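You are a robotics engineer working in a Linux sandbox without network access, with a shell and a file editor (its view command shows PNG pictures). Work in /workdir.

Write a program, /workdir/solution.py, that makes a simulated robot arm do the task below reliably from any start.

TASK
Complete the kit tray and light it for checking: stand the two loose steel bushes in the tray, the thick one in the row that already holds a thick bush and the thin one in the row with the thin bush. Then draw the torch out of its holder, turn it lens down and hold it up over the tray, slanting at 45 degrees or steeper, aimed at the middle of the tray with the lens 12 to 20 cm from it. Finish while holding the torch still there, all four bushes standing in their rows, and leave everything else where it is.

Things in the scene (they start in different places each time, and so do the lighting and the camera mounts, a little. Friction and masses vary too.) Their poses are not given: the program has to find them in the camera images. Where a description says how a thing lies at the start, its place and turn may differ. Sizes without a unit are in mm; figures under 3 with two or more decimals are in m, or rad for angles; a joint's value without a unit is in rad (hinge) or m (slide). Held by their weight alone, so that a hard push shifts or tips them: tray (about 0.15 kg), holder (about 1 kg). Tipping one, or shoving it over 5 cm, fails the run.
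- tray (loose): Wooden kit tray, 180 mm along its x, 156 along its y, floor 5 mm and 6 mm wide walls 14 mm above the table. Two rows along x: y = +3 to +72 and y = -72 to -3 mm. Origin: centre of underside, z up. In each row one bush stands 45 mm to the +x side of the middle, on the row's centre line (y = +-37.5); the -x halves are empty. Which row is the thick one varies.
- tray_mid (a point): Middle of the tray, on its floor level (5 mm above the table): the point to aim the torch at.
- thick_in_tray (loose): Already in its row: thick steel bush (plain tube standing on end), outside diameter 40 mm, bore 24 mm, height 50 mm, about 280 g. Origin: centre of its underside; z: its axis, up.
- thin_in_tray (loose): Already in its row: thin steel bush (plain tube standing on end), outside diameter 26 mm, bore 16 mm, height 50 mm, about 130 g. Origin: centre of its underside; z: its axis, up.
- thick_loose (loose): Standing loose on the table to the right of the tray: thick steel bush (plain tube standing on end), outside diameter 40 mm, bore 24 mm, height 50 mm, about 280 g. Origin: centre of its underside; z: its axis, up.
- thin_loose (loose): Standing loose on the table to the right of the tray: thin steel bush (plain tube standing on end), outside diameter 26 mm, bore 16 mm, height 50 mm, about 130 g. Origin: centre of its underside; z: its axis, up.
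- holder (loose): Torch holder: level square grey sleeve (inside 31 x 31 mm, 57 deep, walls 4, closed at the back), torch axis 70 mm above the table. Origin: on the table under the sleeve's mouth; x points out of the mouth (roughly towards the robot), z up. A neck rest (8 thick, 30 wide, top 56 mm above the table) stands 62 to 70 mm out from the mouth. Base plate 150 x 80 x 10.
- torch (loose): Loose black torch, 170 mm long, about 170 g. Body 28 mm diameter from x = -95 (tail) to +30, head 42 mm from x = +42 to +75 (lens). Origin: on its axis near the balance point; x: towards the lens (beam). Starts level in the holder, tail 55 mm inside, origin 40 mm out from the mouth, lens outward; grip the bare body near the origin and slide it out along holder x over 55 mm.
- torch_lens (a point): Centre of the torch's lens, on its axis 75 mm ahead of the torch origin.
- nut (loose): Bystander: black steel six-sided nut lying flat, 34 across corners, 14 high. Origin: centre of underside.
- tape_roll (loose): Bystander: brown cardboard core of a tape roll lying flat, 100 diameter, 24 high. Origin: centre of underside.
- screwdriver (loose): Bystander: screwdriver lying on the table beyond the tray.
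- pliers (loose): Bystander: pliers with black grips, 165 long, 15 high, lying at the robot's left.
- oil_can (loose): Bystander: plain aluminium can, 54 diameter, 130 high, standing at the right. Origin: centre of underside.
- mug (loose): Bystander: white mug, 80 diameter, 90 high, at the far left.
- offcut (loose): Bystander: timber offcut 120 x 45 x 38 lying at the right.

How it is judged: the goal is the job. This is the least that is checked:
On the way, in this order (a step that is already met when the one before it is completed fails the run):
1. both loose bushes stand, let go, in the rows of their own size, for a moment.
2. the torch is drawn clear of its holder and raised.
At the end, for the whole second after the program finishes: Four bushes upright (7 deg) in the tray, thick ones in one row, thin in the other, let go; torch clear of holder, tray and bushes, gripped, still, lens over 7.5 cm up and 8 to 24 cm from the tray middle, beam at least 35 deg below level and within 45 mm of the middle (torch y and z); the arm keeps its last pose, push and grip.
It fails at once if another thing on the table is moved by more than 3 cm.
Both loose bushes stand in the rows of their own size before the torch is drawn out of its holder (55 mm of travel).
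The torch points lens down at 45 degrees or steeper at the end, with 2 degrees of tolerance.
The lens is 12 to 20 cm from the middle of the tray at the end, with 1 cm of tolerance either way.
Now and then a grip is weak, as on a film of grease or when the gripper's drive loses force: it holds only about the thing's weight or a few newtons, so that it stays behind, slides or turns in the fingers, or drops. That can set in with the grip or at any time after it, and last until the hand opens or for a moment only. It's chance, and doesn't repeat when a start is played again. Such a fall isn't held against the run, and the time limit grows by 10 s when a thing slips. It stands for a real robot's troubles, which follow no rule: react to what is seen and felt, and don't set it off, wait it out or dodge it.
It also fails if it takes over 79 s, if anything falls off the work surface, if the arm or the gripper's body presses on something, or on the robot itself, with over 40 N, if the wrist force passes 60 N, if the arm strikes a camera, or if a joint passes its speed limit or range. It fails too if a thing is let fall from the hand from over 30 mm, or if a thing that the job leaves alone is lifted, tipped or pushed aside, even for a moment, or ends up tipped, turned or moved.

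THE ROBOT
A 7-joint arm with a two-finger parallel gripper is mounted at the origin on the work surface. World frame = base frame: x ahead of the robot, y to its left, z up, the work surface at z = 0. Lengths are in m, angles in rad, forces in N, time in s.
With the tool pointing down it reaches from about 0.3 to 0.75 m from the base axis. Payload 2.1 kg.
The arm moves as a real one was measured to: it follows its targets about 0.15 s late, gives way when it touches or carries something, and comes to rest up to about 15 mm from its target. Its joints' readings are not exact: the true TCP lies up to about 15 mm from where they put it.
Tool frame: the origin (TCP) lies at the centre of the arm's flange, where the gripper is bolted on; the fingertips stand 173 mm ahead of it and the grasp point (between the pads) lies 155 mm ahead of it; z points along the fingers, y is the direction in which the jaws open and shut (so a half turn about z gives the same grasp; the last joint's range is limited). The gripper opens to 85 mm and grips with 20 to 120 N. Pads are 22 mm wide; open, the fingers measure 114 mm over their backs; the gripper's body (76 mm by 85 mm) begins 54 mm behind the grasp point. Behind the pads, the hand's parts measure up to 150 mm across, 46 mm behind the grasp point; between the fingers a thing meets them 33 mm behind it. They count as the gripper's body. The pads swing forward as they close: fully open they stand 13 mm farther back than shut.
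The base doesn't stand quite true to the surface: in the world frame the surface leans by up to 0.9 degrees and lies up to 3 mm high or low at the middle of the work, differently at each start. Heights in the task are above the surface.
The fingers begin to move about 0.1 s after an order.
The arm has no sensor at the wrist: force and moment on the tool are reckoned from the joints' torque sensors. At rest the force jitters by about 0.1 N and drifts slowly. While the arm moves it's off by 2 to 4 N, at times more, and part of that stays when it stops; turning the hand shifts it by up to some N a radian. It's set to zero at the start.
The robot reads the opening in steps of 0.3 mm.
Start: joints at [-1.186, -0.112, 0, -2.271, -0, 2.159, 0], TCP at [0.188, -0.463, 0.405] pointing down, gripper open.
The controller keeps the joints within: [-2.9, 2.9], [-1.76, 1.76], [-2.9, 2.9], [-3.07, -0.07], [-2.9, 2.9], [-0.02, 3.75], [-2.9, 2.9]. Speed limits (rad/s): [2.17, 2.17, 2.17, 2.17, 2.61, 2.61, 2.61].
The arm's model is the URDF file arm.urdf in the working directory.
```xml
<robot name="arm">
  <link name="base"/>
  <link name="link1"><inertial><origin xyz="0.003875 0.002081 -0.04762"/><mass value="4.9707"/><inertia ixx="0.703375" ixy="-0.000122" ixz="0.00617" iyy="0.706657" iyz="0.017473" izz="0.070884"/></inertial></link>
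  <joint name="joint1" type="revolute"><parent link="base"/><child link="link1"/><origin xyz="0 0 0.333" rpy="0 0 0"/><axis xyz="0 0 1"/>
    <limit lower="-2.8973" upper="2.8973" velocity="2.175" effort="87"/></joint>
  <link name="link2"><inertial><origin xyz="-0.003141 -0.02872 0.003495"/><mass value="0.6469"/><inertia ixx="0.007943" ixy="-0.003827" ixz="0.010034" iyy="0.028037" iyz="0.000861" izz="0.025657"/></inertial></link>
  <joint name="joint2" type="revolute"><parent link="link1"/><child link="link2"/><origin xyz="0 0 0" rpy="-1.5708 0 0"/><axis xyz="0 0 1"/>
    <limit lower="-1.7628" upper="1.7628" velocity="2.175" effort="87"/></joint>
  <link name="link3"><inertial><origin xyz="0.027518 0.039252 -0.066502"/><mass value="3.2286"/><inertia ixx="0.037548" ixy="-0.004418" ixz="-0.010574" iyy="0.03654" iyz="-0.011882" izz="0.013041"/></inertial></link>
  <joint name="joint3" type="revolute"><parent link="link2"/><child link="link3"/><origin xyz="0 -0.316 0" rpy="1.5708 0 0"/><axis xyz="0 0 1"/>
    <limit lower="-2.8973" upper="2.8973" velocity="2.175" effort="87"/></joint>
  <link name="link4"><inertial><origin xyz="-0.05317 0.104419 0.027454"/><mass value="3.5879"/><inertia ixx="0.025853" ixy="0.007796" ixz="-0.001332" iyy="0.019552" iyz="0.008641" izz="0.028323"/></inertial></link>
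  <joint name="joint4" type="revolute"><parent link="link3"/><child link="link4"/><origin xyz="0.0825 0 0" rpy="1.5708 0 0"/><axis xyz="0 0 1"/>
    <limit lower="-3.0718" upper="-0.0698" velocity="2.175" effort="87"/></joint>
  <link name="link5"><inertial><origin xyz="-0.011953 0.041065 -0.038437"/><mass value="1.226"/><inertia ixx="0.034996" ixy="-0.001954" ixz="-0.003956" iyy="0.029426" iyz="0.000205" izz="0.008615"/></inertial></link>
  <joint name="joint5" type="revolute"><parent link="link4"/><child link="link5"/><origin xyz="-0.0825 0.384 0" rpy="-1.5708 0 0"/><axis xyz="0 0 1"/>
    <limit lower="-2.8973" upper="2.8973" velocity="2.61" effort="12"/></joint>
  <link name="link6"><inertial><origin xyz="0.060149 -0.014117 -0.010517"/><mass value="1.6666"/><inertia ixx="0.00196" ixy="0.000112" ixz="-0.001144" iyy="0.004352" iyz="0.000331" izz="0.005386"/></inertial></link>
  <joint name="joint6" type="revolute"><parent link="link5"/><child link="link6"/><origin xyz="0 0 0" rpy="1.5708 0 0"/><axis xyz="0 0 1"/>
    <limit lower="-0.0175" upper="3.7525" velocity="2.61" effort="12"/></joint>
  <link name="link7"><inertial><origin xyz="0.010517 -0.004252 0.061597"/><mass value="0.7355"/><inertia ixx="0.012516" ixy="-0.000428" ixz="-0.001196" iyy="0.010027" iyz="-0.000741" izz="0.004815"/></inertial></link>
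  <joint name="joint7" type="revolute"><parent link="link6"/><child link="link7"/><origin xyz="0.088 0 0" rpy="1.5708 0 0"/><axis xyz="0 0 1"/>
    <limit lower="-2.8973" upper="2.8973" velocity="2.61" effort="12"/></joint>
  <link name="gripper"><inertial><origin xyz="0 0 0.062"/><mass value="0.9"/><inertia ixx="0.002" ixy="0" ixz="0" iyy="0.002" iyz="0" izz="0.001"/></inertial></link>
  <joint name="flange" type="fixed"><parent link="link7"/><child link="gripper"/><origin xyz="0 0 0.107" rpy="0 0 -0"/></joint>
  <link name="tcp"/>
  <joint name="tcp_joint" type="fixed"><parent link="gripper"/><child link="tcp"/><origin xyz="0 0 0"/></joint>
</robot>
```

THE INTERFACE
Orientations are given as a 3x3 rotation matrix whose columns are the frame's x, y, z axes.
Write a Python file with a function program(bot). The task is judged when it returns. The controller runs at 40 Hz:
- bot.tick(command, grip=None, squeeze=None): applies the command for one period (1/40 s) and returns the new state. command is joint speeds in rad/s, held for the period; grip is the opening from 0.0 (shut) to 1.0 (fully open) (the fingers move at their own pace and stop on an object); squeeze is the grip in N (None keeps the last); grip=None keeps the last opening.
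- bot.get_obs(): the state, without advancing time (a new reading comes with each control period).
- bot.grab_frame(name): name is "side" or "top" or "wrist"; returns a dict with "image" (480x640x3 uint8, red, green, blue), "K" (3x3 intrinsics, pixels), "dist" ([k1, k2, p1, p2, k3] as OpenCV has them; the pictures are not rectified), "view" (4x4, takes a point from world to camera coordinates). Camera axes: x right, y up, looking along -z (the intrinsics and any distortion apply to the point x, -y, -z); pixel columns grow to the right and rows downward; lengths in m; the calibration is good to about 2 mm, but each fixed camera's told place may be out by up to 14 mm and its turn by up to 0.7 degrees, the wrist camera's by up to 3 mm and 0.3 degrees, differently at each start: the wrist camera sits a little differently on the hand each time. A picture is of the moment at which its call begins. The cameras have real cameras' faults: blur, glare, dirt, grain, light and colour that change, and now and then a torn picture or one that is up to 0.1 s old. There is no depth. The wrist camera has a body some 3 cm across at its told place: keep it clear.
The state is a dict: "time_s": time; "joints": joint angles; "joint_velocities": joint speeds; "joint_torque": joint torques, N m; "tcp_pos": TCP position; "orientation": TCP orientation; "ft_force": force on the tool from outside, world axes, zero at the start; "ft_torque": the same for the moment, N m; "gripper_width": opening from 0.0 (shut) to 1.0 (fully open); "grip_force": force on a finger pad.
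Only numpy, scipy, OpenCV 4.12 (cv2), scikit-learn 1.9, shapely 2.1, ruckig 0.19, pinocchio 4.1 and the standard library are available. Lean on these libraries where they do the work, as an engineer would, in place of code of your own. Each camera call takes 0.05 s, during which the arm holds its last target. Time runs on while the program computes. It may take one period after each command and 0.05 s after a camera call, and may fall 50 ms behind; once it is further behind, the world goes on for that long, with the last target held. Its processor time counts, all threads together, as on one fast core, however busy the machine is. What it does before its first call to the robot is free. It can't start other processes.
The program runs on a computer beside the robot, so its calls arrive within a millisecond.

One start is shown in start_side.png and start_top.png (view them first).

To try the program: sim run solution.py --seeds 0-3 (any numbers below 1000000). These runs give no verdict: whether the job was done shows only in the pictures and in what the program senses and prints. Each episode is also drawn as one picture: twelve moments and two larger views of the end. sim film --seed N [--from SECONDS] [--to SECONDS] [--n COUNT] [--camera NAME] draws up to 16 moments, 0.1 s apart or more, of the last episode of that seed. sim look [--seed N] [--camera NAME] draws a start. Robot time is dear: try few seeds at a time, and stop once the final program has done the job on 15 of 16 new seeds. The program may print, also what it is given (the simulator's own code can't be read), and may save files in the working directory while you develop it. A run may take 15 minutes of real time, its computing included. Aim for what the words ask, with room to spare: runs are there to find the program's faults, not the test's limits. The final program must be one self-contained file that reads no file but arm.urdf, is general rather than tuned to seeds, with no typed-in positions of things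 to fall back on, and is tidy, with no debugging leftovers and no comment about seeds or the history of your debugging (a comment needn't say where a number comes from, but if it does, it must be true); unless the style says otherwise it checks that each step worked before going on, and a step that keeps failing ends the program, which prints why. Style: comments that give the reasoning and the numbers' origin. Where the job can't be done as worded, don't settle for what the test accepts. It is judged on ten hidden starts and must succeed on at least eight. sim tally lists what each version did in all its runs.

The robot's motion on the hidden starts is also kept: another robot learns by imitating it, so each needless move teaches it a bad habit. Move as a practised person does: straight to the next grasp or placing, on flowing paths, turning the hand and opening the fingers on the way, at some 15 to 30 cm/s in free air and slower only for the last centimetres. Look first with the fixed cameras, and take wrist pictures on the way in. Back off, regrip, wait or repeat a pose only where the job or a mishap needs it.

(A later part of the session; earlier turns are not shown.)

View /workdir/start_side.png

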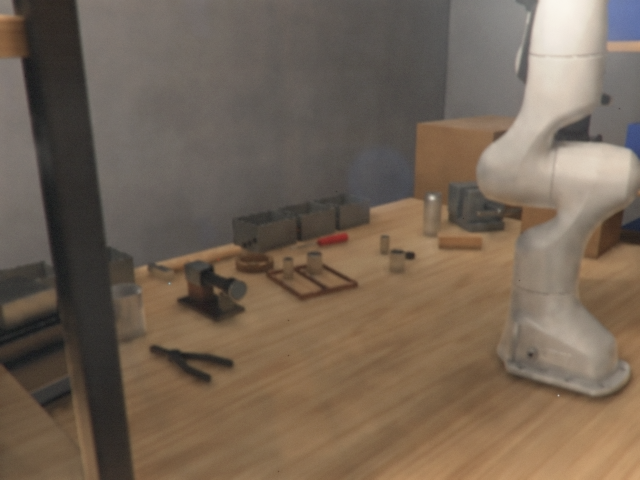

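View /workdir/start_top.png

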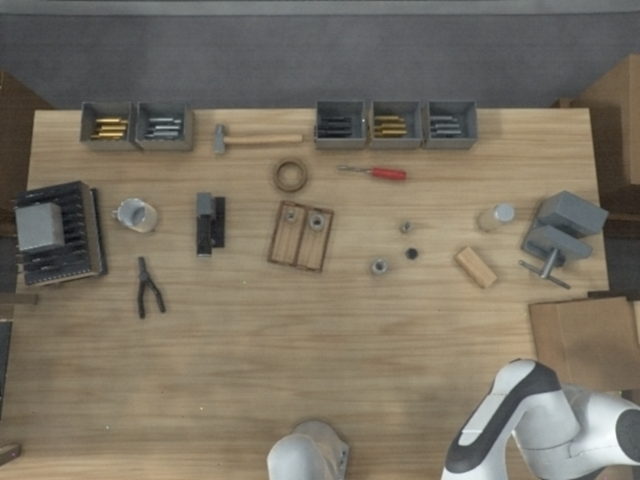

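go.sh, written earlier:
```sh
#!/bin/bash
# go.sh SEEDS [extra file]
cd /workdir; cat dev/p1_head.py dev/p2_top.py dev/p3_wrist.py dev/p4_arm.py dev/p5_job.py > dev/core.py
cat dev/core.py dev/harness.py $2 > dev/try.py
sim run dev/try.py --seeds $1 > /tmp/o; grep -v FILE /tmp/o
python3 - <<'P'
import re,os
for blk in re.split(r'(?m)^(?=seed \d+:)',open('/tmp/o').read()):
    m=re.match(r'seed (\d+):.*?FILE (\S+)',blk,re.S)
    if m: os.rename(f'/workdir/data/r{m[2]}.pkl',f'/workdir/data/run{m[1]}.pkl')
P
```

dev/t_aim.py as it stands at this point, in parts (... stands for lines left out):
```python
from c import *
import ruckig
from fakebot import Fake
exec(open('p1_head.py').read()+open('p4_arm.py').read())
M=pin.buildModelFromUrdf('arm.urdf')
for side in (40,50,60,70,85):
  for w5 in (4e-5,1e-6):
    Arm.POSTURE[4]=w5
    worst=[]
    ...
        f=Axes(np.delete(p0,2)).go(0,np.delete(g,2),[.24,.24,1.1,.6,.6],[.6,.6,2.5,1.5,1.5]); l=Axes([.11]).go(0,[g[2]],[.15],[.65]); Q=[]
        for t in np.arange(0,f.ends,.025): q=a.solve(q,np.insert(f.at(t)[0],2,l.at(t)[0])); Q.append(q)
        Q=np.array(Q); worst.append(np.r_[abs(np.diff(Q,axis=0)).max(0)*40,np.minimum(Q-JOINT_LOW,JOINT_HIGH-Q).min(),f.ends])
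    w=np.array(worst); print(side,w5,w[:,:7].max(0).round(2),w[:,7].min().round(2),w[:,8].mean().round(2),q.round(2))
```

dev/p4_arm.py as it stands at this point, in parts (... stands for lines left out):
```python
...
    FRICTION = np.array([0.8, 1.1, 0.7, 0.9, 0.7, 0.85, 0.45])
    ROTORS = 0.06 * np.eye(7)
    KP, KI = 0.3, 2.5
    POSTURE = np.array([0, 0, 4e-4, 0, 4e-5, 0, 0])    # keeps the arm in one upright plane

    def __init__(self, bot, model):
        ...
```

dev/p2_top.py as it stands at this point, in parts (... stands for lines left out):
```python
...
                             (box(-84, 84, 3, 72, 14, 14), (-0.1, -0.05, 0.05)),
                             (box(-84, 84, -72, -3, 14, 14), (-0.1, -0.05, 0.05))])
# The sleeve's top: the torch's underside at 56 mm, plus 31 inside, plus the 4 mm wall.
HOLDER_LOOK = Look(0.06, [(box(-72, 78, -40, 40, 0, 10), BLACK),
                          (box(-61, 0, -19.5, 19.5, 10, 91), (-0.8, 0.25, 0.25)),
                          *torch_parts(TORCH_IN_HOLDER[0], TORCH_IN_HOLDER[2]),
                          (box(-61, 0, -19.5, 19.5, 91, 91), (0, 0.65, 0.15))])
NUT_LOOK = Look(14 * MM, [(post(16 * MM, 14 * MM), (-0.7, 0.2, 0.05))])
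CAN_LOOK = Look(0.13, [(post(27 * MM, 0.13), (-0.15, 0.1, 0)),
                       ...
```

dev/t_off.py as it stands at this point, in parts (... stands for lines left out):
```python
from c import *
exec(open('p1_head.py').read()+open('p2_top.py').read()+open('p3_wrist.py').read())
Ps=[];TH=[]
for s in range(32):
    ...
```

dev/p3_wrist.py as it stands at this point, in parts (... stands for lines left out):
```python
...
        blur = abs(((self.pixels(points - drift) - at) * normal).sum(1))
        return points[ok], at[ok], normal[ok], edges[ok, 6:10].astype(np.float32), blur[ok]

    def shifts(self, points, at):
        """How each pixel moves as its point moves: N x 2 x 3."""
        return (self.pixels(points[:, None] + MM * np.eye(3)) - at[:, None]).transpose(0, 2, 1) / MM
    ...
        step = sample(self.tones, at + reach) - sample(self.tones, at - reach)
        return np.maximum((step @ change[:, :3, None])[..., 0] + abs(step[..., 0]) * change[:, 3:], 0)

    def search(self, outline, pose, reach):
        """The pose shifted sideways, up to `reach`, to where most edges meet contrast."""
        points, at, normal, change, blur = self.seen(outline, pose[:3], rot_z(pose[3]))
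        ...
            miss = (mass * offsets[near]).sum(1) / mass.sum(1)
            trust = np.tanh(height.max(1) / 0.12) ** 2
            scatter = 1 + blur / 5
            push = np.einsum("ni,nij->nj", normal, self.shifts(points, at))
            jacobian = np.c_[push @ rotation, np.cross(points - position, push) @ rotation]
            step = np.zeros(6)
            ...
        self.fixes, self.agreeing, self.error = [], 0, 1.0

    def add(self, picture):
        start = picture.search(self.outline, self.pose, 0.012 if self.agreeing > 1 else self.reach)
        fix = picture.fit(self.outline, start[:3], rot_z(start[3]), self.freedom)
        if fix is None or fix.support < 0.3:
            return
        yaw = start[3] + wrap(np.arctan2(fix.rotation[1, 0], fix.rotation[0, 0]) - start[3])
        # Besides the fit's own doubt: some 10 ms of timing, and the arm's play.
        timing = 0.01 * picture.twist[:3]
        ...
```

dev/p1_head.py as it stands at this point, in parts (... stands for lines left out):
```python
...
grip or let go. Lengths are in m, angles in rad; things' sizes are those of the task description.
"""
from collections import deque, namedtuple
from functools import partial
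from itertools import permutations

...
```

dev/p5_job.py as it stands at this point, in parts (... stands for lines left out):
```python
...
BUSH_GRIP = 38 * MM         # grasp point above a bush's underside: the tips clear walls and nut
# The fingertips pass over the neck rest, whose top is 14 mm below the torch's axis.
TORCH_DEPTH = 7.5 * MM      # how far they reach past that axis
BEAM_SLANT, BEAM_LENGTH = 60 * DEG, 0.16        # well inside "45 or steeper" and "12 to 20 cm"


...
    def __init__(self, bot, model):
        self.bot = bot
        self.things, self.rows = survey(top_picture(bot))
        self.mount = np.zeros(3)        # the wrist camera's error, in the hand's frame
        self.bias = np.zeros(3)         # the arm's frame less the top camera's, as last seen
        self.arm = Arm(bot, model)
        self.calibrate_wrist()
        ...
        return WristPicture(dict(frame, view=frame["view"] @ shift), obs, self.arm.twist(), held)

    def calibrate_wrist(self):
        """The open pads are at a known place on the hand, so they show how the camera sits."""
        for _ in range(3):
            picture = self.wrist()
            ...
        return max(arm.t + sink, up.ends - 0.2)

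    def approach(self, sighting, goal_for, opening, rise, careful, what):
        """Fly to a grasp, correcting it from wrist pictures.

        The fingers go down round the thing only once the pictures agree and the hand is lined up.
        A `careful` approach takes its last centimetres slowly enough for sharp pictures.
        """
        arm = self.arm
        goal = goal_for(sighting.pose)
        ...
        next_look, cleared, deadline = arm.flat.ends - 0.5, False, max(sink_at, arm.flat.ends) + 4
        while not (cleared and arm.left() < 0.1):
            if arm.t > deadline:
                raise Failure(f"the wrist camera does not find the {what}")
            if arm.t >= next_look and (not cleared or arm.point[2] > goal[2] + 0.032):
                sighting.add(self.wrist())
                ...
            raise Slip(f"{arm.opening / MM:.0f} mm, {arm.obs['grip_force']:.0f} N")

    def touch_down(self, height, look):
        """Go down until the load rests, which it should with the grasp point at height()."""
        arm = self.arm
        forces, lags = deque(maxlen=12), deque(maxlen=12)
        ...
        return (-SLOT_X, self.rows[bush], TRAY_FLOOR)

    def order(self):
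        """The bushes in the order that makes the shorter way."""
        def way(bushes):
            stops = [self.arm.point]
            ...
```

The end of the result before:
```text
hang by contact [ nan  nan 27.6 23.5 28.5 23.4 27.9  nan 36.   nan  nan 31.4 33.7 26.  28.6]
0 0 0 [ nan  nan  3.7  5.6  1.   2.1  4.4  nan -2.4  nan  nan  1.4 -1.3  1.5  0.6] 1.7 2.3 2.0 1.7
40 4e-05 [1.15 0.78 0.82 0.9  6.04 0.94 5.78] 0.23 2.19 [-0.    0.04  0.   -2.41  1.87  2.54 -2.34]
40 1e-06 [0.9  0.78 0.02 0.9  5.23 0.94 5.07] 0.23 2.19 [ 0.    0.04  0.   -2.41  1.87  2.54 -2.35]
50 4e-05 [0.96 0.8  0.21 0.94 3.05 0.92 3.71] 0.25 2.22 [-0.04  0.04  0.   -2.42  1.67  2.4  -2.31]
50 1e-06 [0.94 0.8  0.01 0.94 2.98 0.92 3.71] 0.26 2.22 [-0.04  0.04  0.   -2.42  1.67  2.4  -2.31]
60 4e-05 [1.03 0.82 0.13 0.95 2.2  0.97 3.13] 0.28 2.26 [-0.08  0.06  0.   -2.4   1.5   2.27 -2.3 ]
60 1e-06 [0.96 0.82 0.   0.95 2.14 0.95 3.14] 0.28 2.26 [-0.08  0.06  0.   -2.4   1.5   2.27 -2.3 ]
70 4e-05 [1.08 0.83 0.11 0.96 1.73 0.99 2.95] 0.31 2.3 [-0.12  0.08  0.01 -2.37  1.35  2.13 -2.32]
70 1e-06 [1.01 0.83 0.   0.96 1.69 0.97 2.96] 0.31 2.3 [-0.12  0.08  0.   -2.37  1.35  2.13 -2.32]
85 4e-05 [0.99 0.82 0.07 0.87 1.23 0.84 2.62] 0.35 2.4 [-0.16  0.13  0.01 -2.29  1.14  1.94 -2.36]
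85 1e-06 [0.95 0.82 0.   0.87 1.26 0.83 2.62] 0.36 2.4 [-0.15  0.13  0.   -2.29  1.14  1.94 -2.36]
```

```bash
cd /workdir/dev; sed -i 's/for side in (40,50,60,70,85):/for side in (-50,-60,-70,-80,-90):/; s/for w5 in (4e-5,1e-6)/for w5 in (1e-6,)/' t_aim.py; sed -i 's/print(side,w5,w\[:,:7\].max(0).round(2),/print(side,w[:,:7].max(0).round(2),w[:,:7].mean(0).round(2),/' t_aim.py; python3 t_aim.py
```

```text
-50 [0.55 0.66 0.   0.66 1.44 0.48 2.07] [0.37 0.48 0.   0.34 1.13 0.29 1.17] 0.39 2.5 [ 0.04  0.04 -0.   -2.42 -1.67  2.4   2.31]
-60 [0.52 0.68 0.   0.68 1.37 0.6  2.14] [0.34 0.46 0.   0.31 0.97 0.33 1.09] 0.43 2.51 [ 0.08  0.06 -0.   -2.4  -1.5   2.27  2.3 ]
-70 [0.5  0.63 0.   0.57 1.08 0.67 1.86] [0.3  0.43 0.   0.27 0.81 0.42 1.  ] 0.47 2.57 [ 0.12  0.08 -0.   -2.37 -1.35  2.13  2.32]
-80 [0.47 0.56 0.   0.47 0.85 0.73 1.65] [0.27 0.41 0.   0.26 0.68 0.51 0.94] 0.5 2.63 [ 0.14  0.11 -0.   -2.32 -1.2   2.    2.34]
-90 [0.45 0.51 0.   0.47 0.73 0.78 1.55] [0.26 0.39 0.   0.25 0.6  0.6  0.91] 0.47 2.69 [ 0.16  0.15 -0.   -2.27 -1.07  1.88  2.38]
```

```bash
cd /workdir/dev; python3 - <<'E'
s=open('p4_arm.py').read()
s=s.replace("np.array([0, 0, 4e-4, 0, 4e-5, 0, 0])    # keeps the arm in one upright plane","np.array([0, 0, 4e-4, 0, 0, 0, 0])       # spends the spare freedom on joint 3 = 0")
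open('p4_arm.py','w').write(s)

s=open('p2_top.py').read()
s=s.replace('''HOLDER_LOOK = Look(0.06, [(box(-72, 78, -40, 40, 0, 10), BLACK),
                          (box(-61, 0, -19.5, 19.5, 10, 91), (-0.8, 0.25, 0.25)),
                          *torch_parts(TORCH_IN_HOLDER[0], TORCH_IN_HOLDER[2]),
                          (box(-61, 0, -19.5, 19.5, 91, 91), (0, 0.65, 0.15))])''','''PLATE, NECK_REST, SLEEVE, SLEEVE_TOP = [(box(-72, 78, -40, 40, 0, 10), BLACK),
                                        (box(62, 70, -15, 15, 10, 56), BLACK),
                                        (box(-61, 0, -19.5, 19.5, 10, 91), (-0.8, 0.25, 0.25)),
                                        (box(-61, 0, -19.5, 19.5, 91, 91), (0, 0.65, 0.15))]
HOLDER_LOOK = Look(0.06, [PLATE, NECK_REST, SLEEVE, *torch_parts(*TORCH_IN_HOLDER[::2]), SLEEVE_TOP])
EMPTY_HOLDER_LOOK = Look(0.06, [PLATE, NECK_REST, SLEEVE])''')
open('p2_top.py','w').write(s)

s=open('p3_wrist.py').read()
a=s.index("    def search("); b=s.index("    def fit(")
s=s[:a]+'''    def riding(self):
        """The same picture for a thing in the hand, which the hand neither blurs nor hides."""
        other = copy(self)
        other.twist, other.clear = np.zeros(6), np.pad(np.ones((472, 632), np.uint8), 4)
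        return other

    def search(self, outline, position, rotation, shifts):
        """The position moved by the one of `shifts` at which most edges meet contrast."""
        points, at, normal, change, blur = self.seen(outline, position, rotation)
        if len(points) < 30:
            return position
        some = slice(None, None, -(-len(points) // 80))
        moved = self.pixels(points[some, None] + shifts) if len(shifts) < 100 else \\
            at[some, None] + shifts @ self.slopes(points[some], at[some]).transpose(0, 2, 1)
        strength = self.contrast(moved, normal[some], change[some], 3.5 + blur[some] / 3)
        return position + shifts[np.tanh(strength / 0.25).mean(0).argmax()]

'''+s[b:]
s=s.replace("def shifts(self","def slopes(self").replace("self.shifts(points, at)","self.slopes(points, at)")
s=s.replace('''        start = picture.search(self.outline, self.pose, 0.012 if self.agreeing > 1 else self.reach)
        fix = picture.fit(self.outline, start[:3], rot_z(start[3]), self.freedom)
''','''        reach = 0.012 if self.agreeing > 1 else self.reach
        ticks = np.arange(-reach, reach + MM, 2 * MM)
        shifts = np.stack(np.meshgrid(ticks, ticks, [0]), -1).reshape(-1, 3)
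        rotation = rot_z(self.pose[3])
        start = picture.search(self.outline, self.pose[:3], rotation, shifts)
        fix = picture.fit(self.outline, start, rotation, self.freedom)
''').replace("yaw = start[3] + wrap(np.arctan2(fix.rotation[1, 0], fix.rotation[0, 0]) - start[3])","yaw = self.pose[3] + pin.log3(rotation.T @ fix.rotation)[2]")
open('p3_wrist.py','w').write(s)
s=open('p1_head.py').read().replace("from functools","from copy import copy\nfrom functools"); open('p1_head.py','w').write(s)
E
cat > p5_job.py <<'E'
# ---------------------------------------------------------------- the job

FAST, RISE, SINK, CREEP = 0.26, 0.18, 0.15, 0.028       # m/s
ACCELERATION = 0.65
MARGIN = 16 * MM            # left between the hand or its load and what it passes
BUSH_GRIP = 38 * MM         # grasp point above a bush's underside: the tips clear walls and nut
# The fingertips must reach past the torch's axis, yet pass over the neck rest 14 mm below it.
TORCH_GRIP = FINGERTIP - 7.5 * MM       # grasp point above that axis
BEAM_SLANT, BEAM_LENGTH = 60 * DEG, 0.16        # well inside "45 or steeper" and "12 to 20 cm"
# Shining from the tray's right keeps the wrist far from its limits and turns it the least.
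BEAM_SIDE = -80 * DEG


def hand_parts(opening):
    """Boxes about the grasp point: pads, finger joints, knuckles, body, camera."""
    half = opening / 2 / MM
    return [box(-12, 12, -half - 15, half + 15, -25, 18), box(-20, 20, -half - 33, half + 33, -45, -25),
            box(-20, 20, -75, 75, -90, -44), box(-38, 38, -43, 43, -155, -54),
            box(-95, -55, -43, -3, -143, -105)]


class Load:
    """A thing in the fingers. Its pose is kept in the hand's axes, from the grasp point."""

    def __init__(self, arm, shape, position, rotation):
        self.arm, self.shape, self.width = arm, shape, arm.opening
        hand = arm.obs["orientation"]
        self.position, self.rotation = (position - arm.point) @ hand, hand.T @ rotation
        self.first = None

    def world(self):
        hand = self.arm.obs["orientation"]
        return self.arm.point + hand @ self.position, hand @ self.rotation

    def parts(self):
        return [points @ self.rotation.T + self.position for points in self.shape]

    def lost(self):
        return self.arm.opening < self.width - 5 * MM

    def weak(self):
        return self.arm.obs["grip_force"] < 0.4 * SQUEEZE

    def measure(self, picture, outline, slides, freedom):
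        """Its pose in the hand as this picture shows it, or None."""
        picture, (position, rotation) = picture.riding(), self.world()
        start = picture.search(outline, position, rotation, slides @ rotation.T)
        fix = picture.fit(outline, start, rotation, freedom)
        if fix is None or fix.support < 0.3:
            return None
        hand = self.arm.obs["orientation"]
        self.support = fix.support
        return (fix.position - self.arm.point) @ hand, hand.T @ fix.rotation


class Job:
    def __init__(self, bot, model):
        self.bot = bot
        self.things, self.rows = survey(top_picture(bot))
        self.mount = np.zeros(3)        # the wrist camera's error, in the hand's frame
        self.bias = np.zeros(3)         # the arm's frame less the top camera's, as last seen
        self.doubt = 0.045              # how far off that may be
        self.arm = Arm(bot, model)
        self.load = None
        self.tray = None                # its pose in the arm's frame
        self.calibrate_wrist()

    # ---- seeing

    def wrist(self):
        frame = self.arm.look()
        obs = self.arm.obs
        shift = np.eye(4)
        shift[:3, 3] = obs["orientation"] @ self.mount
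        held = [part @ obs["orientation"].T + self.arm.point for part in self.load.parts()] if self.load else []
        return WristPicture(dict(frame, view=frame["view"] @ shift), obs, self.arm.twist(), held)

    def calibrate_wrist(self):
        """The open pads are at a known place on the hand, so they show how the camera sits."""
        for _ in range(3):
            picture = self.wrist().riding()
            flange, rotation = self.arm.obs["tcp_pos"], self.arm.obs["orientation"]
            fix = picture.fit(pads_outline, flange, rotation, [3 * MM] * 3 + [1e-4] * 3)
            if fix and fix.support > 0.7:
                self.mount = (fix.position - flange) @ rotation
                return

    def expected(self, name, point=(0, 0, 0)):
        """Pose, in the arm's frame, of a point on a thing."""
        pose = self.things[name].pose
        return np.r_[placed(pose, point) + self.bias, pose[3]]

    def record(self, name, look, pose):
        self.things[name] = Thing(look, pose - np.r_[self.bias, 0])

    # ---- keeping clear

    def gaps(self, poses, parts, skip=()):
        """For each pose, and each pairing of a part on the hand with a block on the bench: the
        sideways gap, and the grasp point's height at which they would meet."""
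        blocks = [b for name, thing in self.things.items() if name not in skip for b in thing.blocks()]
        footprints, heights = map(np.array, zip(*blocks))
        rotations = np.array([hand_rotation(pose).T for pose in poses])
        gaps, levels = [], []
        for part in parts:
            points = part @ rotations
            hulls = shapely.convex_hull(shapely.linestrings(points[..., :2] + poses[:, None, :2] - self.bias[:2]))
            gaps.append(shapely.distance(hulls[:, None], footprints))
            levels.append(heights + self.bias[2] - points[..., 2].min(1, keepdims=True))
        return np.hstack(gaps), np.hstack(levels)

    def room(self, poses, parts, skip):
        gaps, levels = self.gaps(poses, parts, skip)
        return np.where(levels + 6 * MM > poses[:, 2:3], gaps, 1).min(1)

    def roomy_yaw(self, point, opening, wish, enough, skip):
        """The yaw nearest a wish at which the upright hand has enough room at a point."""
        yaws = np.arctan2(point[1], point[0]) + np.arange(-100, 101, 10) * DEG
        room = self.room(np.array([hand_pose(point, yaw) for yaw in yaws]), hand_parts(opening), skip)
        return yaws[(np.minimum(room, enough) / (8 * MM) - abs(yaws - wish)).argmax()]

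    # ---- moving

    def steer(self, goal, speed=FAST, axes=None):
        """Head for a pose along a straight line, in all but height."""
        axes, goal = axes or self.arm.flat, np.delete(goal, 2)
        way = abs(goal[:2] - axes.at(self.arm.t)[0, :2]) + MM
        share = way.max() / np.linalg.norm(way)
        return axes.go(self.arm.t, goal, [speed * share] * 2 + [1.0, 0.7, 0.7],
                       [ACCELERATION * share] * 2 + [2.5, 1.6, 1.6])

    def climb(self, z, speed, axes=None):
        return (axes or self.arm.lift).go(self.arm.t, [z], [speed], [ACCELERATION])

    def sink(self, z, slow_below, slow):
        """Head down to z, at the `slow` speed from the height `slow_below` on."""
        arm = self.arm
        if abs(z - arm.lift.goal[0]) > 0.4 * MM:
            creeping = arm.planned(arm.t)[2] < slow_below + 2 * MM
            self.climb(z, slow if creeping else SINK)
            if not creeping:
                arm.lift.slow_down(arm.t, slow_below, slow, ACCELERATION)

    def correct(self, goal, least):
        if abs(np.delete(goal, 2) - self.arm.flat.goal).max() > least:
            self.steer(goal)

    def halt(self):
        self.arm.flat.halt(self.arm.t, [1.0, 1.0, 3.0, 2.0, 2.0])
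        self.arm.lift.halt(self.arm.t, [1.0])

    def set_off(self, goal, opening, rise, meanwhile=lambda: None):
        """Start for a pose on an arc: up, over, and down from at least `rise` above it.

        The three motions overlap as far as the things underneath allow. Returns once the hand is
        moving over, with the time at which it may start down.
        """
        arm = self.arm
        z = arm.planned(arm.t)[2]
        flat = self.steer(goal, axes=Axes(arm.flat.goal))
        times = np.linspace(0, flat.ends - arm.t, 30)
        track = np.insert([flat.at(arm.t + t)[0] for t in times], 2, 0, axis=1)
        parts = hand_parts(max(opening, arm.opening)) + (self.load.parts() if self.load else [])
        gaps, levels = self.gaps(track, parts)
        floor = np.where(gaps < MARGIN, levels, 0).max(1) + MARGIN
        # Anywhere there may be something as low as the tray's walls.
        floor = np.maximum(floor, self.bias[2] + TRAY_WALL + MARGIN + max(p[:, 2].max() for p in parts))
        leaving, arriving = (np.linalg.norm((track - end)[:, [0, 1, 3, 4, 5]] * (1, 1, 0.04, 0.1, 0.1), axis=1)
                             < 3 * MM for end in track[[0, -1]])
        floor[leaving | arriving] = 0
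        cruise = max(floor.max() + 4 * MM, goal[2] + rise, z)

        def first_clear(axes, sign):
            return next(d for d in np.arange(0, 10, 2 * DT)
                        if all(axes.at(arm.t + t + sign * d)[0, 0] >= f for t, f in zip(times, floor)))

        up = self.climb(cruise, RISE)
        start = arm.t + first_clear(up, 1)
        floor = np.where(arriving, 0, np.maximum(floor, goal[2] + 0.7 * rise - MM))
        sink = first_clear(self.climb(goal[2], SINK, Axes([cruise])), -1)
        risen = up.ends
        while arm.t < start:
            meanwhile()
            arm.step()
        self.steer(goal)
        return max(arm.t + sink, risen - 0.2)

    def approach(self, what, sighting, goal_for, opening, careful=False):
        """Fly to a grasp, correcting it from wrist pictures.

        The fingers go down round the thing only once the pictures agree and the hand is lined up.
        A `careful` approach takes its last centimetres slowly enough for sharp pictures.
        """
        arm = self.arm
        goal = goal_for(sighting.pose)
        sink_at = self.set_off(goal, opening, 0.1, self.check_released)
        arm.open_to(opening)
        slow_zone, tolerance = (0.05, 1.6 * MM) if careful else (-1, 4 * MM)
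        # Until the thing is seen, keep above all that the top camera's error could put in the way.
        gaps, levels = self.gaps(goal[None], hand_parts(opening))
        blind = max(goal[2] + 0.065, np.where(gaps < sighting.reach, levels, 0).max() + MARGIN)
        next_look, cleared, deadline = arm.flat.ends - 0.5, False, max(sink_at, arm.flat.ends) + 3
        while not (cleared and arm.left() < 0.1):
            if arm.t > deadline:
                raise Unseen(f"the wrist camera does not find the {what}")
            self.check_released()
            # From less than 3 cm the fingers hide too much.
            if arm.t >= next_look and (not cleared or arm.point[2] > goal[2] + 0.032):
                sighting.add(self.wrist())
                next_look = arm.t + 0.12
                goal = goal_for(sighting.pose)
                self.correct(goal, 0.4 * MM)
            off = np.linalg.norm(arm.planned(arm.t + 0.25)[:2] - goal[:2])
            cleared = cleared or (arm.t >= sink_at and off < 3 * MM
                                  and sighting.agreeing > 1 and sighting.error < tolerance)
            if arm.t >= sink_at:
                near = sighting.agreeing and off < MARGIN
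                self.sink(goal[2] if cleared else goal[2] + 0.032 if near else blind, goal[2] + slow_zone, 0.075)
            arm.step()

    def check_released(self):
        pass

    def close_on(self, width):
        """Shut the fingers and check that they hold something of that width firmly."""
        arm = self.arm
        arm.open_to(0)
        arm.run(lambda: arm.opening < width + 3 * MM and arm.obs["grip_force"] > 0.7 * SQUEEZE, 0.9)
        if abs(arm.opening - width) > 5 * MM or arm.obs["grip_force"] < 0.5 * SQUEEZE:
            raise Slip(f"the fingers closed to {arm.opening / MM:.0f} mm with {arm.obs['grip_force']:.0f} N")

    def hold(self, load, mass):
        def watch():
            if load.lost():
                raise Slip("it fell from the fingers")
        self.load, self.arm.load, self.arm.watch = load, mass, watch

    def release(self, opening):
        arm = self.arm
        self.load, arm.load, arm.watch = None, 0.0, None
        wide = min(arm.opening + 7 * MM, opening - 2 * MM)
        arm.open_to(opening)
        arm.run(lambda: arm.opening > wide, 1.0)
        arm.yielding = False

    def touch_down(self, height, meanwhile=lambda: None):
        """Go down until the load rests, which it should with the grasp point at height()."""
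        arm = self.arm
        forces, lags = deque(maxlen=12), deque(maxlen=12)
        while True:
            z = height()
            self.sink(z - 14 * MM, z + 5 * MM, CREEP)
            forces.append(arm.obs["ft_force"][2])
            lags.append(-arm.behind[2])
            arm.yielding = arm.point[2] < z + 10 * MM
            # In free air the force wanders by 2 N and the lag by 2 mm, more while speeding up.
            leeway = 1 if arm.yielding else 2
            if (forces[-1] > np.median(forces) + 4.5 * leeway or arm.left() < -0.2
                    or lags[-1] > max(np.median(lags), 0) + 3 * MM * leeway):
                break
            if not arm.yielding:
                meanwhile()
            arm.step()
        print("touch %.2f dz %.1f left %.2f v %.3f" % (arm.t, (arm.point[2] - z) / MM, arm.left(), arm.twist()[2]), np.round(forces, 0)[-4:])
        self.climb(arm.point[2], CREEP)

    # ---- the bushes

    def slot(self, bush):
        return (-SLOT_X, self.rows[bush], TRAY_FLOOR)

    def order(self):
        """The bushes in the order that makes the shorter way."""
        def way(bushes):
            stops = [self.arm.point]
            for bush in bushes:
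                stops += [self.expected(bush.name)[:3], self.expected("tray", self.slot(bush))[:3]]
            stops.append(self.expected("holder")[:3])
            return np.linalg.norm(np.diff(stops, axis=0)[:, :2], axis=1).sum()
        return min(permutations((THICK, THIN)), key=way)

    def pick_bush(self, bush):
        arm = self.arm
        opening = 2 * bush.radius + 24 * MM
        pose = self.expected(bush.name)
        wish = (np.arctan2(pose[1], pose[0]) + self.things["tray"].pose[3]) / 2
        yaw = self.roomy_yaw(pose[:3] + (0, 0, BUSH_GRIP), opening, wish, 20 * MM, [bush.name])
        seen = Sighting(partial(standing_outline, bush), pose, self.doubt, False)
        self.approach(bush.name + " bush", seen, lambda p: hand_pose(p[:3] + (0, 0, BUSH_GRIP), yaw), opening)
        self.bias, self.doubt = seen.pose[:3] - self.things[bush.name].pose[:3], 0.025
        self.close_on(2 * bush.radius)
        print("grasp %.2f" % arm.t, self.bias.round(3), ((arm.point - seen.pose[:3]) / MM).round(1))
        self.hold(Load(arm, [post(bush.radius + MM, BUSH_HEIGHT)], np.r_[arm.point[:2], seen.pose[2]], np.eye(3)), bush.mass)
        del self.things[bush.name]

    def place_bush(self, bush):
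        arm, load = self.arm, self.load
        tray = Sighting(tray_outline, self.expected("tray") if self.tray is None else self.tray, 0.024, True)
        opening = 2 * bush.radius + 18 * MM
        yaw = self.roomy_yaw(placed(tray.pose, self.slot(bush)) + (0, 0, BUSH_GRIP), opening,
                             (arm.flat.goal[2] + tray.pose[3]) / 2, 12 * MM, ["tray"])
        next_look = arm.t + 0.1

        def goal():
            return hand_pose(placed(tray.pose, self.slot(bush)) + (0, 0, load.position[2]), yaw)

        def look(over=True):
            nonlocal next_look
            if arm.t >= next_look:
                picture = self.wrist()
                next_look = arm.t + 0.17
                slides = np.outer(np.arange(-30, 7, 2) * MM, (0, 0, 1))
                m = load.measure(picture, partial(standing_outline, bush), slides, [MM, MM, 3 * MM, 1e-4, 1e-4, 1e-4])
                print("   hand", m and ((m[0] / MM).round(1), round(float(load.support), 2)), end="")
                if over and arm.flat.ends - arm.t < 0.7:
                    tray.add(picture)
                    self.correct(goal(), 1.5 * MM)

        sink_at = self.set_off(goal(), 0, 0.028, partial(look, False))
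        while arm.t < sink_at:
            look()
            arm.step()
        self.touch_down(lambda: goal()[2], look)
        position = load.world()[0]
        self.release(opening)
        self.tray, self.bias = tray.pose, tray.pose[:3] - self.things["tray"].pose[:3]
        self.record(bush.name, standing_look(bush), np.r_[position, 0])

    # ---- the torch

    def draw_torch(self):
        arm = self.arm
        seen = Sighting(holder_outline, self.expected("holder", TORCH_IN_HOLDER), 0.03, True)
        self.approach("torch", seen, lambda p: hand_pose(p[:3] + (0, 0, TORCH_GRIP), wrap(p[3] - np.pi)), 64 * MM, True)
        self.bias += seen.pose[:3] - self.expected("holder", TORCH_IN_HOLDER)[:3]
        self.close_on(2 * TORCH_RADIUS)
        print("grasp %.2f" % arm.t, ((arm.point - seen.pose[:3]) @ rot_z(seen.pose[3]) / MM).round(1))
        self.hold(Load(arm, [p for p, _ in torch_parts(0, 0)], seen.pose[:3], rot_z(seen.pose[3])), TORCH_MASS)
        start, out = arm.point, rot_z(seen.pose[3])[:, 0]
        arm.yielding = True
        self.steer(hand_pose(start + 0.085 * out, arm.flat.goal[2]), 0.12)
        self.climb(arm.lift.goal[0] + MM, CREEP)
        self.next_look = arm.t
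        while (arm.point - start) @ out < 0.062:
            self.watch_torch()
            arm.step()
        arm.yielding = False
        self.things["holder"].look = EMPTY_HOLDER_LOOK

    def watch_torch(self):
        if self.arm.t >= self.next_look:
            picture = self.wrist()
            self.next_look = self.arm.t + 0.2
            m = self.load.measure(picture, torch_outline, np.outer(np.arange(-20, 21, 2) * MM, (1, 0, 0)), [0.01, MM, 2 * MM, 1e-4, 0.15, 0.02])
            print("   T", m and ((m[0] / MM).round(1), round(np.arcsin(m[1][2, 0]) / DEG, 1), round(float(self.load.support), 2)), end="")

    def aim(self):
        arm, load = self.arm, self.load
        middle = placed(self.tray, (0, 0, TRAY_FLOOR))
        axis = load.rotation[:, 0]
        goal = hand_pose(middle, np.arctan2(middle[1], middle[0]) + BEAM_SIDE, BEAM_SLANT - np.arcsin(axis[2]))
        goal[:3] -= hand_rotation(goal) @ (load.position + (TORCH_LENS + BEAM_LENGTH) * axis)
        self.set_off(goal, 0, 0, self.watch_torch)
        self.climb(goal[2], SINK)
        while arm.left() > -0.2:
            self.watch_torch()
            arm.step()
        print("\nend", arm.t, (arm.point - goal[:3]) / MM, arm.obs["joints"])


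class Unseen(Failure):
    pass


def program(bot):
    model = pin.buildModelFromUrdf("arm.urdf")
    try:
        job = Job(bot, model)
        for bush in job.order():
            job.pick_bush(bush)
            job.place_bush(bush)
        job.draw_torch()
        job.aim()
    except Failure as failure:
        print("Stopped:", failure)
E
./go.sh 2-5
```

```text
seed 2: ran (19.63 s, 0.71 s of it while the program computed)
  peaks (forces smoothed over 0.04 s; joint_speed as a share of its limit): {'wrist_N': 7.97, 'joint_speed': 0.51}
  printed:
    grasp 2.27 [-0.006 -0.012 -0.002] [-0.2  0.6 39. ]
       hand (array([ 0. , -0.1, 37.8]), 0.42)   hand (array([-0. , -0.1, 37.8]), 0.4)   hand (array([ 0. , -0.1, 37.9]), 0.4)   hand (array([ 0. , -0.1, 37.7]), 0.37)   hand (array([ 0. , -0.1, 37.7]), 0.36)   hand (array([ 0. , -0.1, 37.7]), 0.38)   hand (array([ 0. , -0.1, 37.9]), 0.36)   hand (array([-0.2, -0.2, 37.3]), 0.4)   hand (array([-0.2, -0.2, 37.3]), 0.41)   hand (array([ 0. , -0. , 37.8]), 0.38)touch 4.47 dz -0.8 left 0.50 v -0.004 [-2. -1. -1. 13.]
    grasp 7.15 [-0.006 -0.011  0.   ] [-1.  -0.1 38.6]
       hand (array([ 0.1,  0.1, 36.3]), 0.31)   hand (array([ 0.1,  0.1, 36.2]), 0.32)   hand (array([ 0.1,  0. , 36.1]), 0.35)   hand (array([ 0. ,  0.2, 35.6]), 0.31)   hand (array([ 0.1,  0.1, 36. ]), 0.32)   hand (array([ 0.1,  0. , 36. ]), 0.33)   hand None   hand Nonetouch 9.25 dz -5.4 left 0.32 v 0.004 [-1. -1.  0. 18.]
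    grasp 13.38 [ 0.6 -0.3 11.1]
       T (array([-5.5, -0. , 11.8]), np.float64(3.2), 0.58)   T (array([-5. ,  0.4, 11.9]), np.float64(5.2), 0.64)   T (array([-5. ,  0.5, 11.9]), np.float64(5.6), 0.64)   T (array([-5.1,  0.6, 11.8]), np.float64(5.6), 0.79)   T (array([ 1. ,  0.5, 11.9]), np.float64(4.9), 0.88)   T (array([ 0.7,  0.5, 12.1]), np.float64(3.9), 0.97)   T (array([ 0.5,  0.4, 11.9]), np.float64(3.1), 0.93)   T (array([ 0.4,  0.4, 12. ]), np.float64(2.9), 0.94)   T None   T (array([ 0.7,  0.4, 12.2]), np.float64(3.6), 0.89)   T (array([ 0.6,  0.3, 11.9]), np.float64(3.5), 0.83)   T (array([-5.5,  0.4, 12. ]), np.float64(2.9), 0.85)   T (array([ 0.5,  0.2, 11.8]), np.float64(3.0), 0.8)   T (array([ 0.5,  0.2, 11.7]), np.float64(3.0), 0.81)   T (array([-5.7,  0.3, 12. ]), np.float64(2.6), 0.82)   T (array([-5.7,  0.3, 12. ]), np.float64(2.6), 0.7)   T (array([-5.8,  0.2, 11.7]), np.float64(2.4), 0.62)   T (array([-5.8,  0.3, 11.7]), np.float64(2.5), 0.64)
    end 17.475000000000076 [-0.0517  0.5478 -1.6038] [-0.0888  0.1141 -0.0005 -2.3116 -1.2032  1.9661  2.3476]
seed 3: ran (20.74 s, 0.64 s of it while the program computed)
  peaks (forces smoothed over 0.04 s; joint_speed as a share of its limit): {'wrist_N': 8.91, 'joint_speed': 0.49}
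  printed:
    grasp 3.05 [ 0.002 -0.002 -0.   ] [ 0.4  0.  39.3]
       hand (array([ 0.3, -0.4, 37.5]), 0.46)   hand (array([ 0.3, -0.2, 37.5]), 0.47)   hand (array([ 0.3, -0.2, 37.5]), 0.51)   hand (array([ 0.2, -0.2, 37.4]), 0.48)   hand (array([ 0.1, -0.1, 37.5]), 0.44)   hand (array([ 0.2, -0.2, 37.5]), 0.53)   hand (array([ 0.1, -0.3, 37.5]), 0.51)   hand (array([ 0.1, -0.2, 37.4]), 0.49)   hand (array([ 0. , -0.1, 37.5]), 0.44)   hand (array([ 0. , -0.2, 37.4]), 0.42)   hand None   hand (array([ 0. , -0.2, 37.2]), 0.45)   hand (array([ 0.2, -0.4, 37. ]), 0.45)   hand (array([ 0.1, -0.2, 37.1]), 0.35)touch 6.15 dz -1.5 left 0.30 v 0.011 [-4. -4. -4. 13.]
    grasp 8.80 [0.007 0.001 0.003] [-0.7 -0.2 38.5]
       hand (array([ 0.2, -0. , 37.5]), 0.43)   hand (array([ 0.2,  0. , 37.6]), 0.43)   hand (array([ 0.3, -0. , 37.6]), 0.35)   hand (array([ 0.3,  0.1, 37.4]), 0.41)   hand (array([ 0. ,  0.1, 36.8]), 0.46)   hand (array([ 0. ,  0.2, 36.7]), 0.41)   hand (array([ 0. ,  0.1, 36.5]), 0.38)   hand (array([ 0.1,  0. , 37.3]), 0.44)touch 10.88 dz -3.5 left 0.37 v 0.006 [-2. -2. -1.  8.]
    grasp 14.68 [ 0.7 -0.5 10.6]
       T (array([-4.9,  0.6, 11.7]), np.float64(6.6), 0.7)   T (array([-4.7,  0.7, 11.4]), np.float64(7.0), 0.62)   T (array([-4.9,  0.7, 11.4]), np.float64(6.7), 0.65)   T (array([ 0.8,  0.5, 11.6]), np.float64(4.8), 0.83)   T (array([ 0.8,  0.5, 11.5]), np.float64(4.7), 0.84)   T (array([ 0.8,  0.5, 11.4]), np.float64(4.7), 0.94)   T (array([ 0.7,  0.5, 11.4]), np.float64(4.6), 0.95)   T (array([ 0.6,  0.4, 11.4]), np.float64(4.2), 0.99)   T (array([ 0.7,  0.4, 11.5]), np.float64(4.5), 0.97)   T (array([ 0.7,  0.4, 11.5]), np.float64(4.4), 0.91)   T (array([ 0.7,  0.4, 11.3]), np.float64(4.4), 0.72)   T (array([ 0.7,  0.4, 11.5]), np.float64(4.5), 0.87)   T (array([ 0.6,  0.2, 11.4]), np.float64(4.0), 0.93)   T (array([ 0.7,  0.3, 11.5]), np.float64(4.4), 0.9)   T (array([-5.5,  0.4, 11.5]), np.float64(3.6), 0.8)   T (array([-5.6,  0.4, 11.2]),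 np.float64(3.0), 0.62)   T (array([-5.7,  0.4, 11.2]), np.float64(2.8), 0.63)
    end 18.649999999999984 [-0.7298  0.4936  0.5971] [ 0.1581  0.2462 -0.002  -2.1328 -1.1956  1.9528  2.2981]
seed 4: ran (20.02 s, 0.68 s of it while the program computed)
  peaks (forces smoothed over 0.04 s; joint_speed as a share of its limit): {'wrist_N': 8.27, 'joint_speed': 0.49}
  printed:
    grasp 2.82 [ 0.016 -0.015  0.008] [-0.4  0.1 38.9]
       hand (array([-0.3,  0. , 38.3]), 0.43)   hand (array([-0.3,  0. , 38.4]), 0.42)   hand (array([-0.2,  0. , 38.4]), 0.45)   hand (array([-0.2, -0. , 38.4]), 0.39)   hand (array([-0.2, -0. , 38.4]), 0.4)   hand (array([-0.2,  0.1, 38.4]), 0.45)   hand (array([-0.2, -0. , 38.4]), 0.42)   hand (array([-0.2, -0. , 38.5]), 0.42)   hand (array([-0.2, -0.1, 38.4]), 0.43)   hand (array([-0.1,  0.1, 38.2]), 0.42)   hand (array([-0. , -0.1, 38.3]), 0.41)touch 5.48 dz -1.7 left 0.96 v -0.005 [-1. -0. -1. 11.]
    grasp 8.73 [ 0.017 -0.015  0.008] [-0.5 -0.1 39.1]
       hand None   hand (array([ 0.2,  0.3, 39.7]), 0.33)   hand (array([ 0.1,  0.5, 40.1]), 0.35)   hand None   hand None   hand None   hand (array([ 0.2,  0.4, 39.4]), 0.34)   hand (array([ 0.2,  0.4, 39.3]), 0.35)   hand (array([-0.1,  0.5, 38.7]), 0.35)   hand (array([ 0. ,  0.4, 38.8]), 0.34)   hand None   hand None   hand (array([ 0. ,  0.4, 38.8]), 0.34)   hand (array([ 0.2,  0.6, 39.3]), 0.39)touch 11.88 dz -2.9 left 0.33 v -0.003 [ 1.  1.  0. 24.]
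    grasp 14.78 [ 0.2  0.  11. ]
       T (array([-6.4, -0.3, 11.8]), np.float64(3.2), 0.81)   T (array([-6.4,  0.4, 11.7]), np.float64(2.7), 0.75)   T (array([-6.6,  0.4, 11.7]), np.float64(2.7), 0.78)   T (array([-0.3,  0.4, 11.5]), np.float64(3.4), 0.94)   T (array([-0.2,  0.5, 11.6]), np.float64(3.4), 0.98)   T (array([-0.2,  0.5, 11.6]), np.float64(3.3), 0.99)   T (array([-0.4,  0.4, 11.5]), np.float64(2.7), 0.97)   T (array([-0.3,  0.4, 11.5]), np.float64(2.8), 0.9)   T (array([-0.1,  0.5, 11.8]), np.float64(3.7), 0.89)   T (array([-0.5,  0.3, 11.5]), np.float64(2.2), 0.84)   T (array([-6.5,  0.4, 11.6]), np.float64(2.2), 0.93)   T (array([-6.5,  0.4, 11.6]), np.float64(2.3), 0.88)   T (array([-6.5,  0.4, 11.8]), np.float64(2.7), 0.93)
    end 17.900000000000055 [-2.0896  0.0702  0.2638] [ 0.274   0.3265 -0.002  -2.0012 -1.1824  1.9386  2.2462]
seed 5: ran (19.49 s, 0.64 s of it while the program computed)
  peaks (forces smoothed over 0.04 s; joint_speed as a share of its limit): {'wrist_N': 7.25, 'joint_speed': 0.61}
  printed:
    grasp 2.32 [ 0.01  -0.02  -0.006] [ 0.1  0.1 39.3]
       hand (array([-0.5,  0.3, 37.6]), 0.53)   hand (array([-0.4,  0.3, 37.7]), 0.5)   hand (array([-0.6,  0.2, 37.1]), 0.5)   hand (array([-0.5,  0.4, 37.6]), 0.51)   hand (array([-0.5,  0.3, 37.5]), 0.53)   hand None   hand (array([-0.5,  0.4, 37.3]), 0.51)   hand (array([-0.4,  0.4, 37.4]), 0.53)   hand (array([-0.5,  0.4, 37.4]), 0.52)   hand (array([-0.4,  0.5, 37.5]), 0.53)   hand (array([-0.4,  0.4, 37.3]), 0.37)   hand (array([-0.3,  0.4, 37.4]), 0.48)   hand (array([-0.2,  0.1, 36.9]), 0.37)touch 5.30 dz -3.4 left 0.37 v 0.002 [-1. -2. -1. 15.]
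    grasp 8.30 [ 0.015 -0.009  0.   ] [-1.2  0.2 39.2]
       hand (array([ 0.1,  0.2, 37.5]), 0.39)   hand (array([ 0. ,  0.1, 36. ]), 0.39)   hand (array([ 0.2,  0.1, 37. ]), 0.44)   hand (array([ 0.1,  0. , 36.4]), 0.45)   hand (array([ 0.2,  0.1, 37.3]), 0.5)   hand (array([ 0.1,  0.2, 37.4]), 0.5)   hand (array([ 0.1,  0.1, 37.2]), 0.52)   hand (array([ 0.2,  0.1, 37.2]), 0.48)   hand (array([ 0.2,  0.2, 36.8]), 0.46)   hand (array([ 0.1,  0.2, 37.3]), 0.48)touch 10.75 dz -6.2 left 0.28 v 0.011 [ 0. -1.  1.  7.]
    grasp 13.98 [ 0.1 -0.2 10.9]
       T (array([-5.4,  0.1, 11.8]), np.float64(5.8), 0.62)   T (array([-5.4,  0.1, 11.8]), np.float64(5.8), 0.63)   T (array([ 0.1,  0.2, 11.8]), np.float64(3.8), 0.74)   T (array([ 0.1,  0.3, 11.8]), np.float64(3.5), 0.83)   T (array([ 0. ,  0.2, 11.8]), np.float64(3.4), 0.87)   T (array([ 0.1,  0.3, 11.9]), np.float64(3.5), 0.89)   T (array([-6.1,  0.2, 11.7]), np.float64(2.6), 0.85)   T (array([-6.1,  0.2, 11.3]), np.float64(2.4), 0.73)   T (array([-6.2,  0.3, 11.5]), np.float64(2.0), 0.66)   T (array([ 0.4,  0.5, 11.9]), np.float64(5.0), 0.91)   T (array([-0.1,  0.2, 11.7]), np.float64(3.2), 0.9)   T (array([-0.1,  0.3, 11.8]), np.float64(3.3), 0.94)   T (array([-0.1,  0.2, 11.7]), np.float64(3.0), 0.97)   T (array([-0.1,  0.1, 11.7]), np.float64(3.0), 0.85)   T (array([-0.2,  0.1, 11.6]), np.float64(2.8), 0.81)
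    end 17.40000000000008 [-1.6761  0.2684 -0.5734] [ 0.1247  0.1343  0.0003 -2.2792 -1.2022  1.9595  2.3384]
seed 2 drawn, picture: /workdir/pics/film_54_2.png
seed 3 drawn, picture: /workdir/pics/film_54_3.png
seed 4 drawn, picture: /workdir/pics/film_54_4.png
seed 5 drawn, picture: /workdir/pics/film_54_5.png
4 run
```

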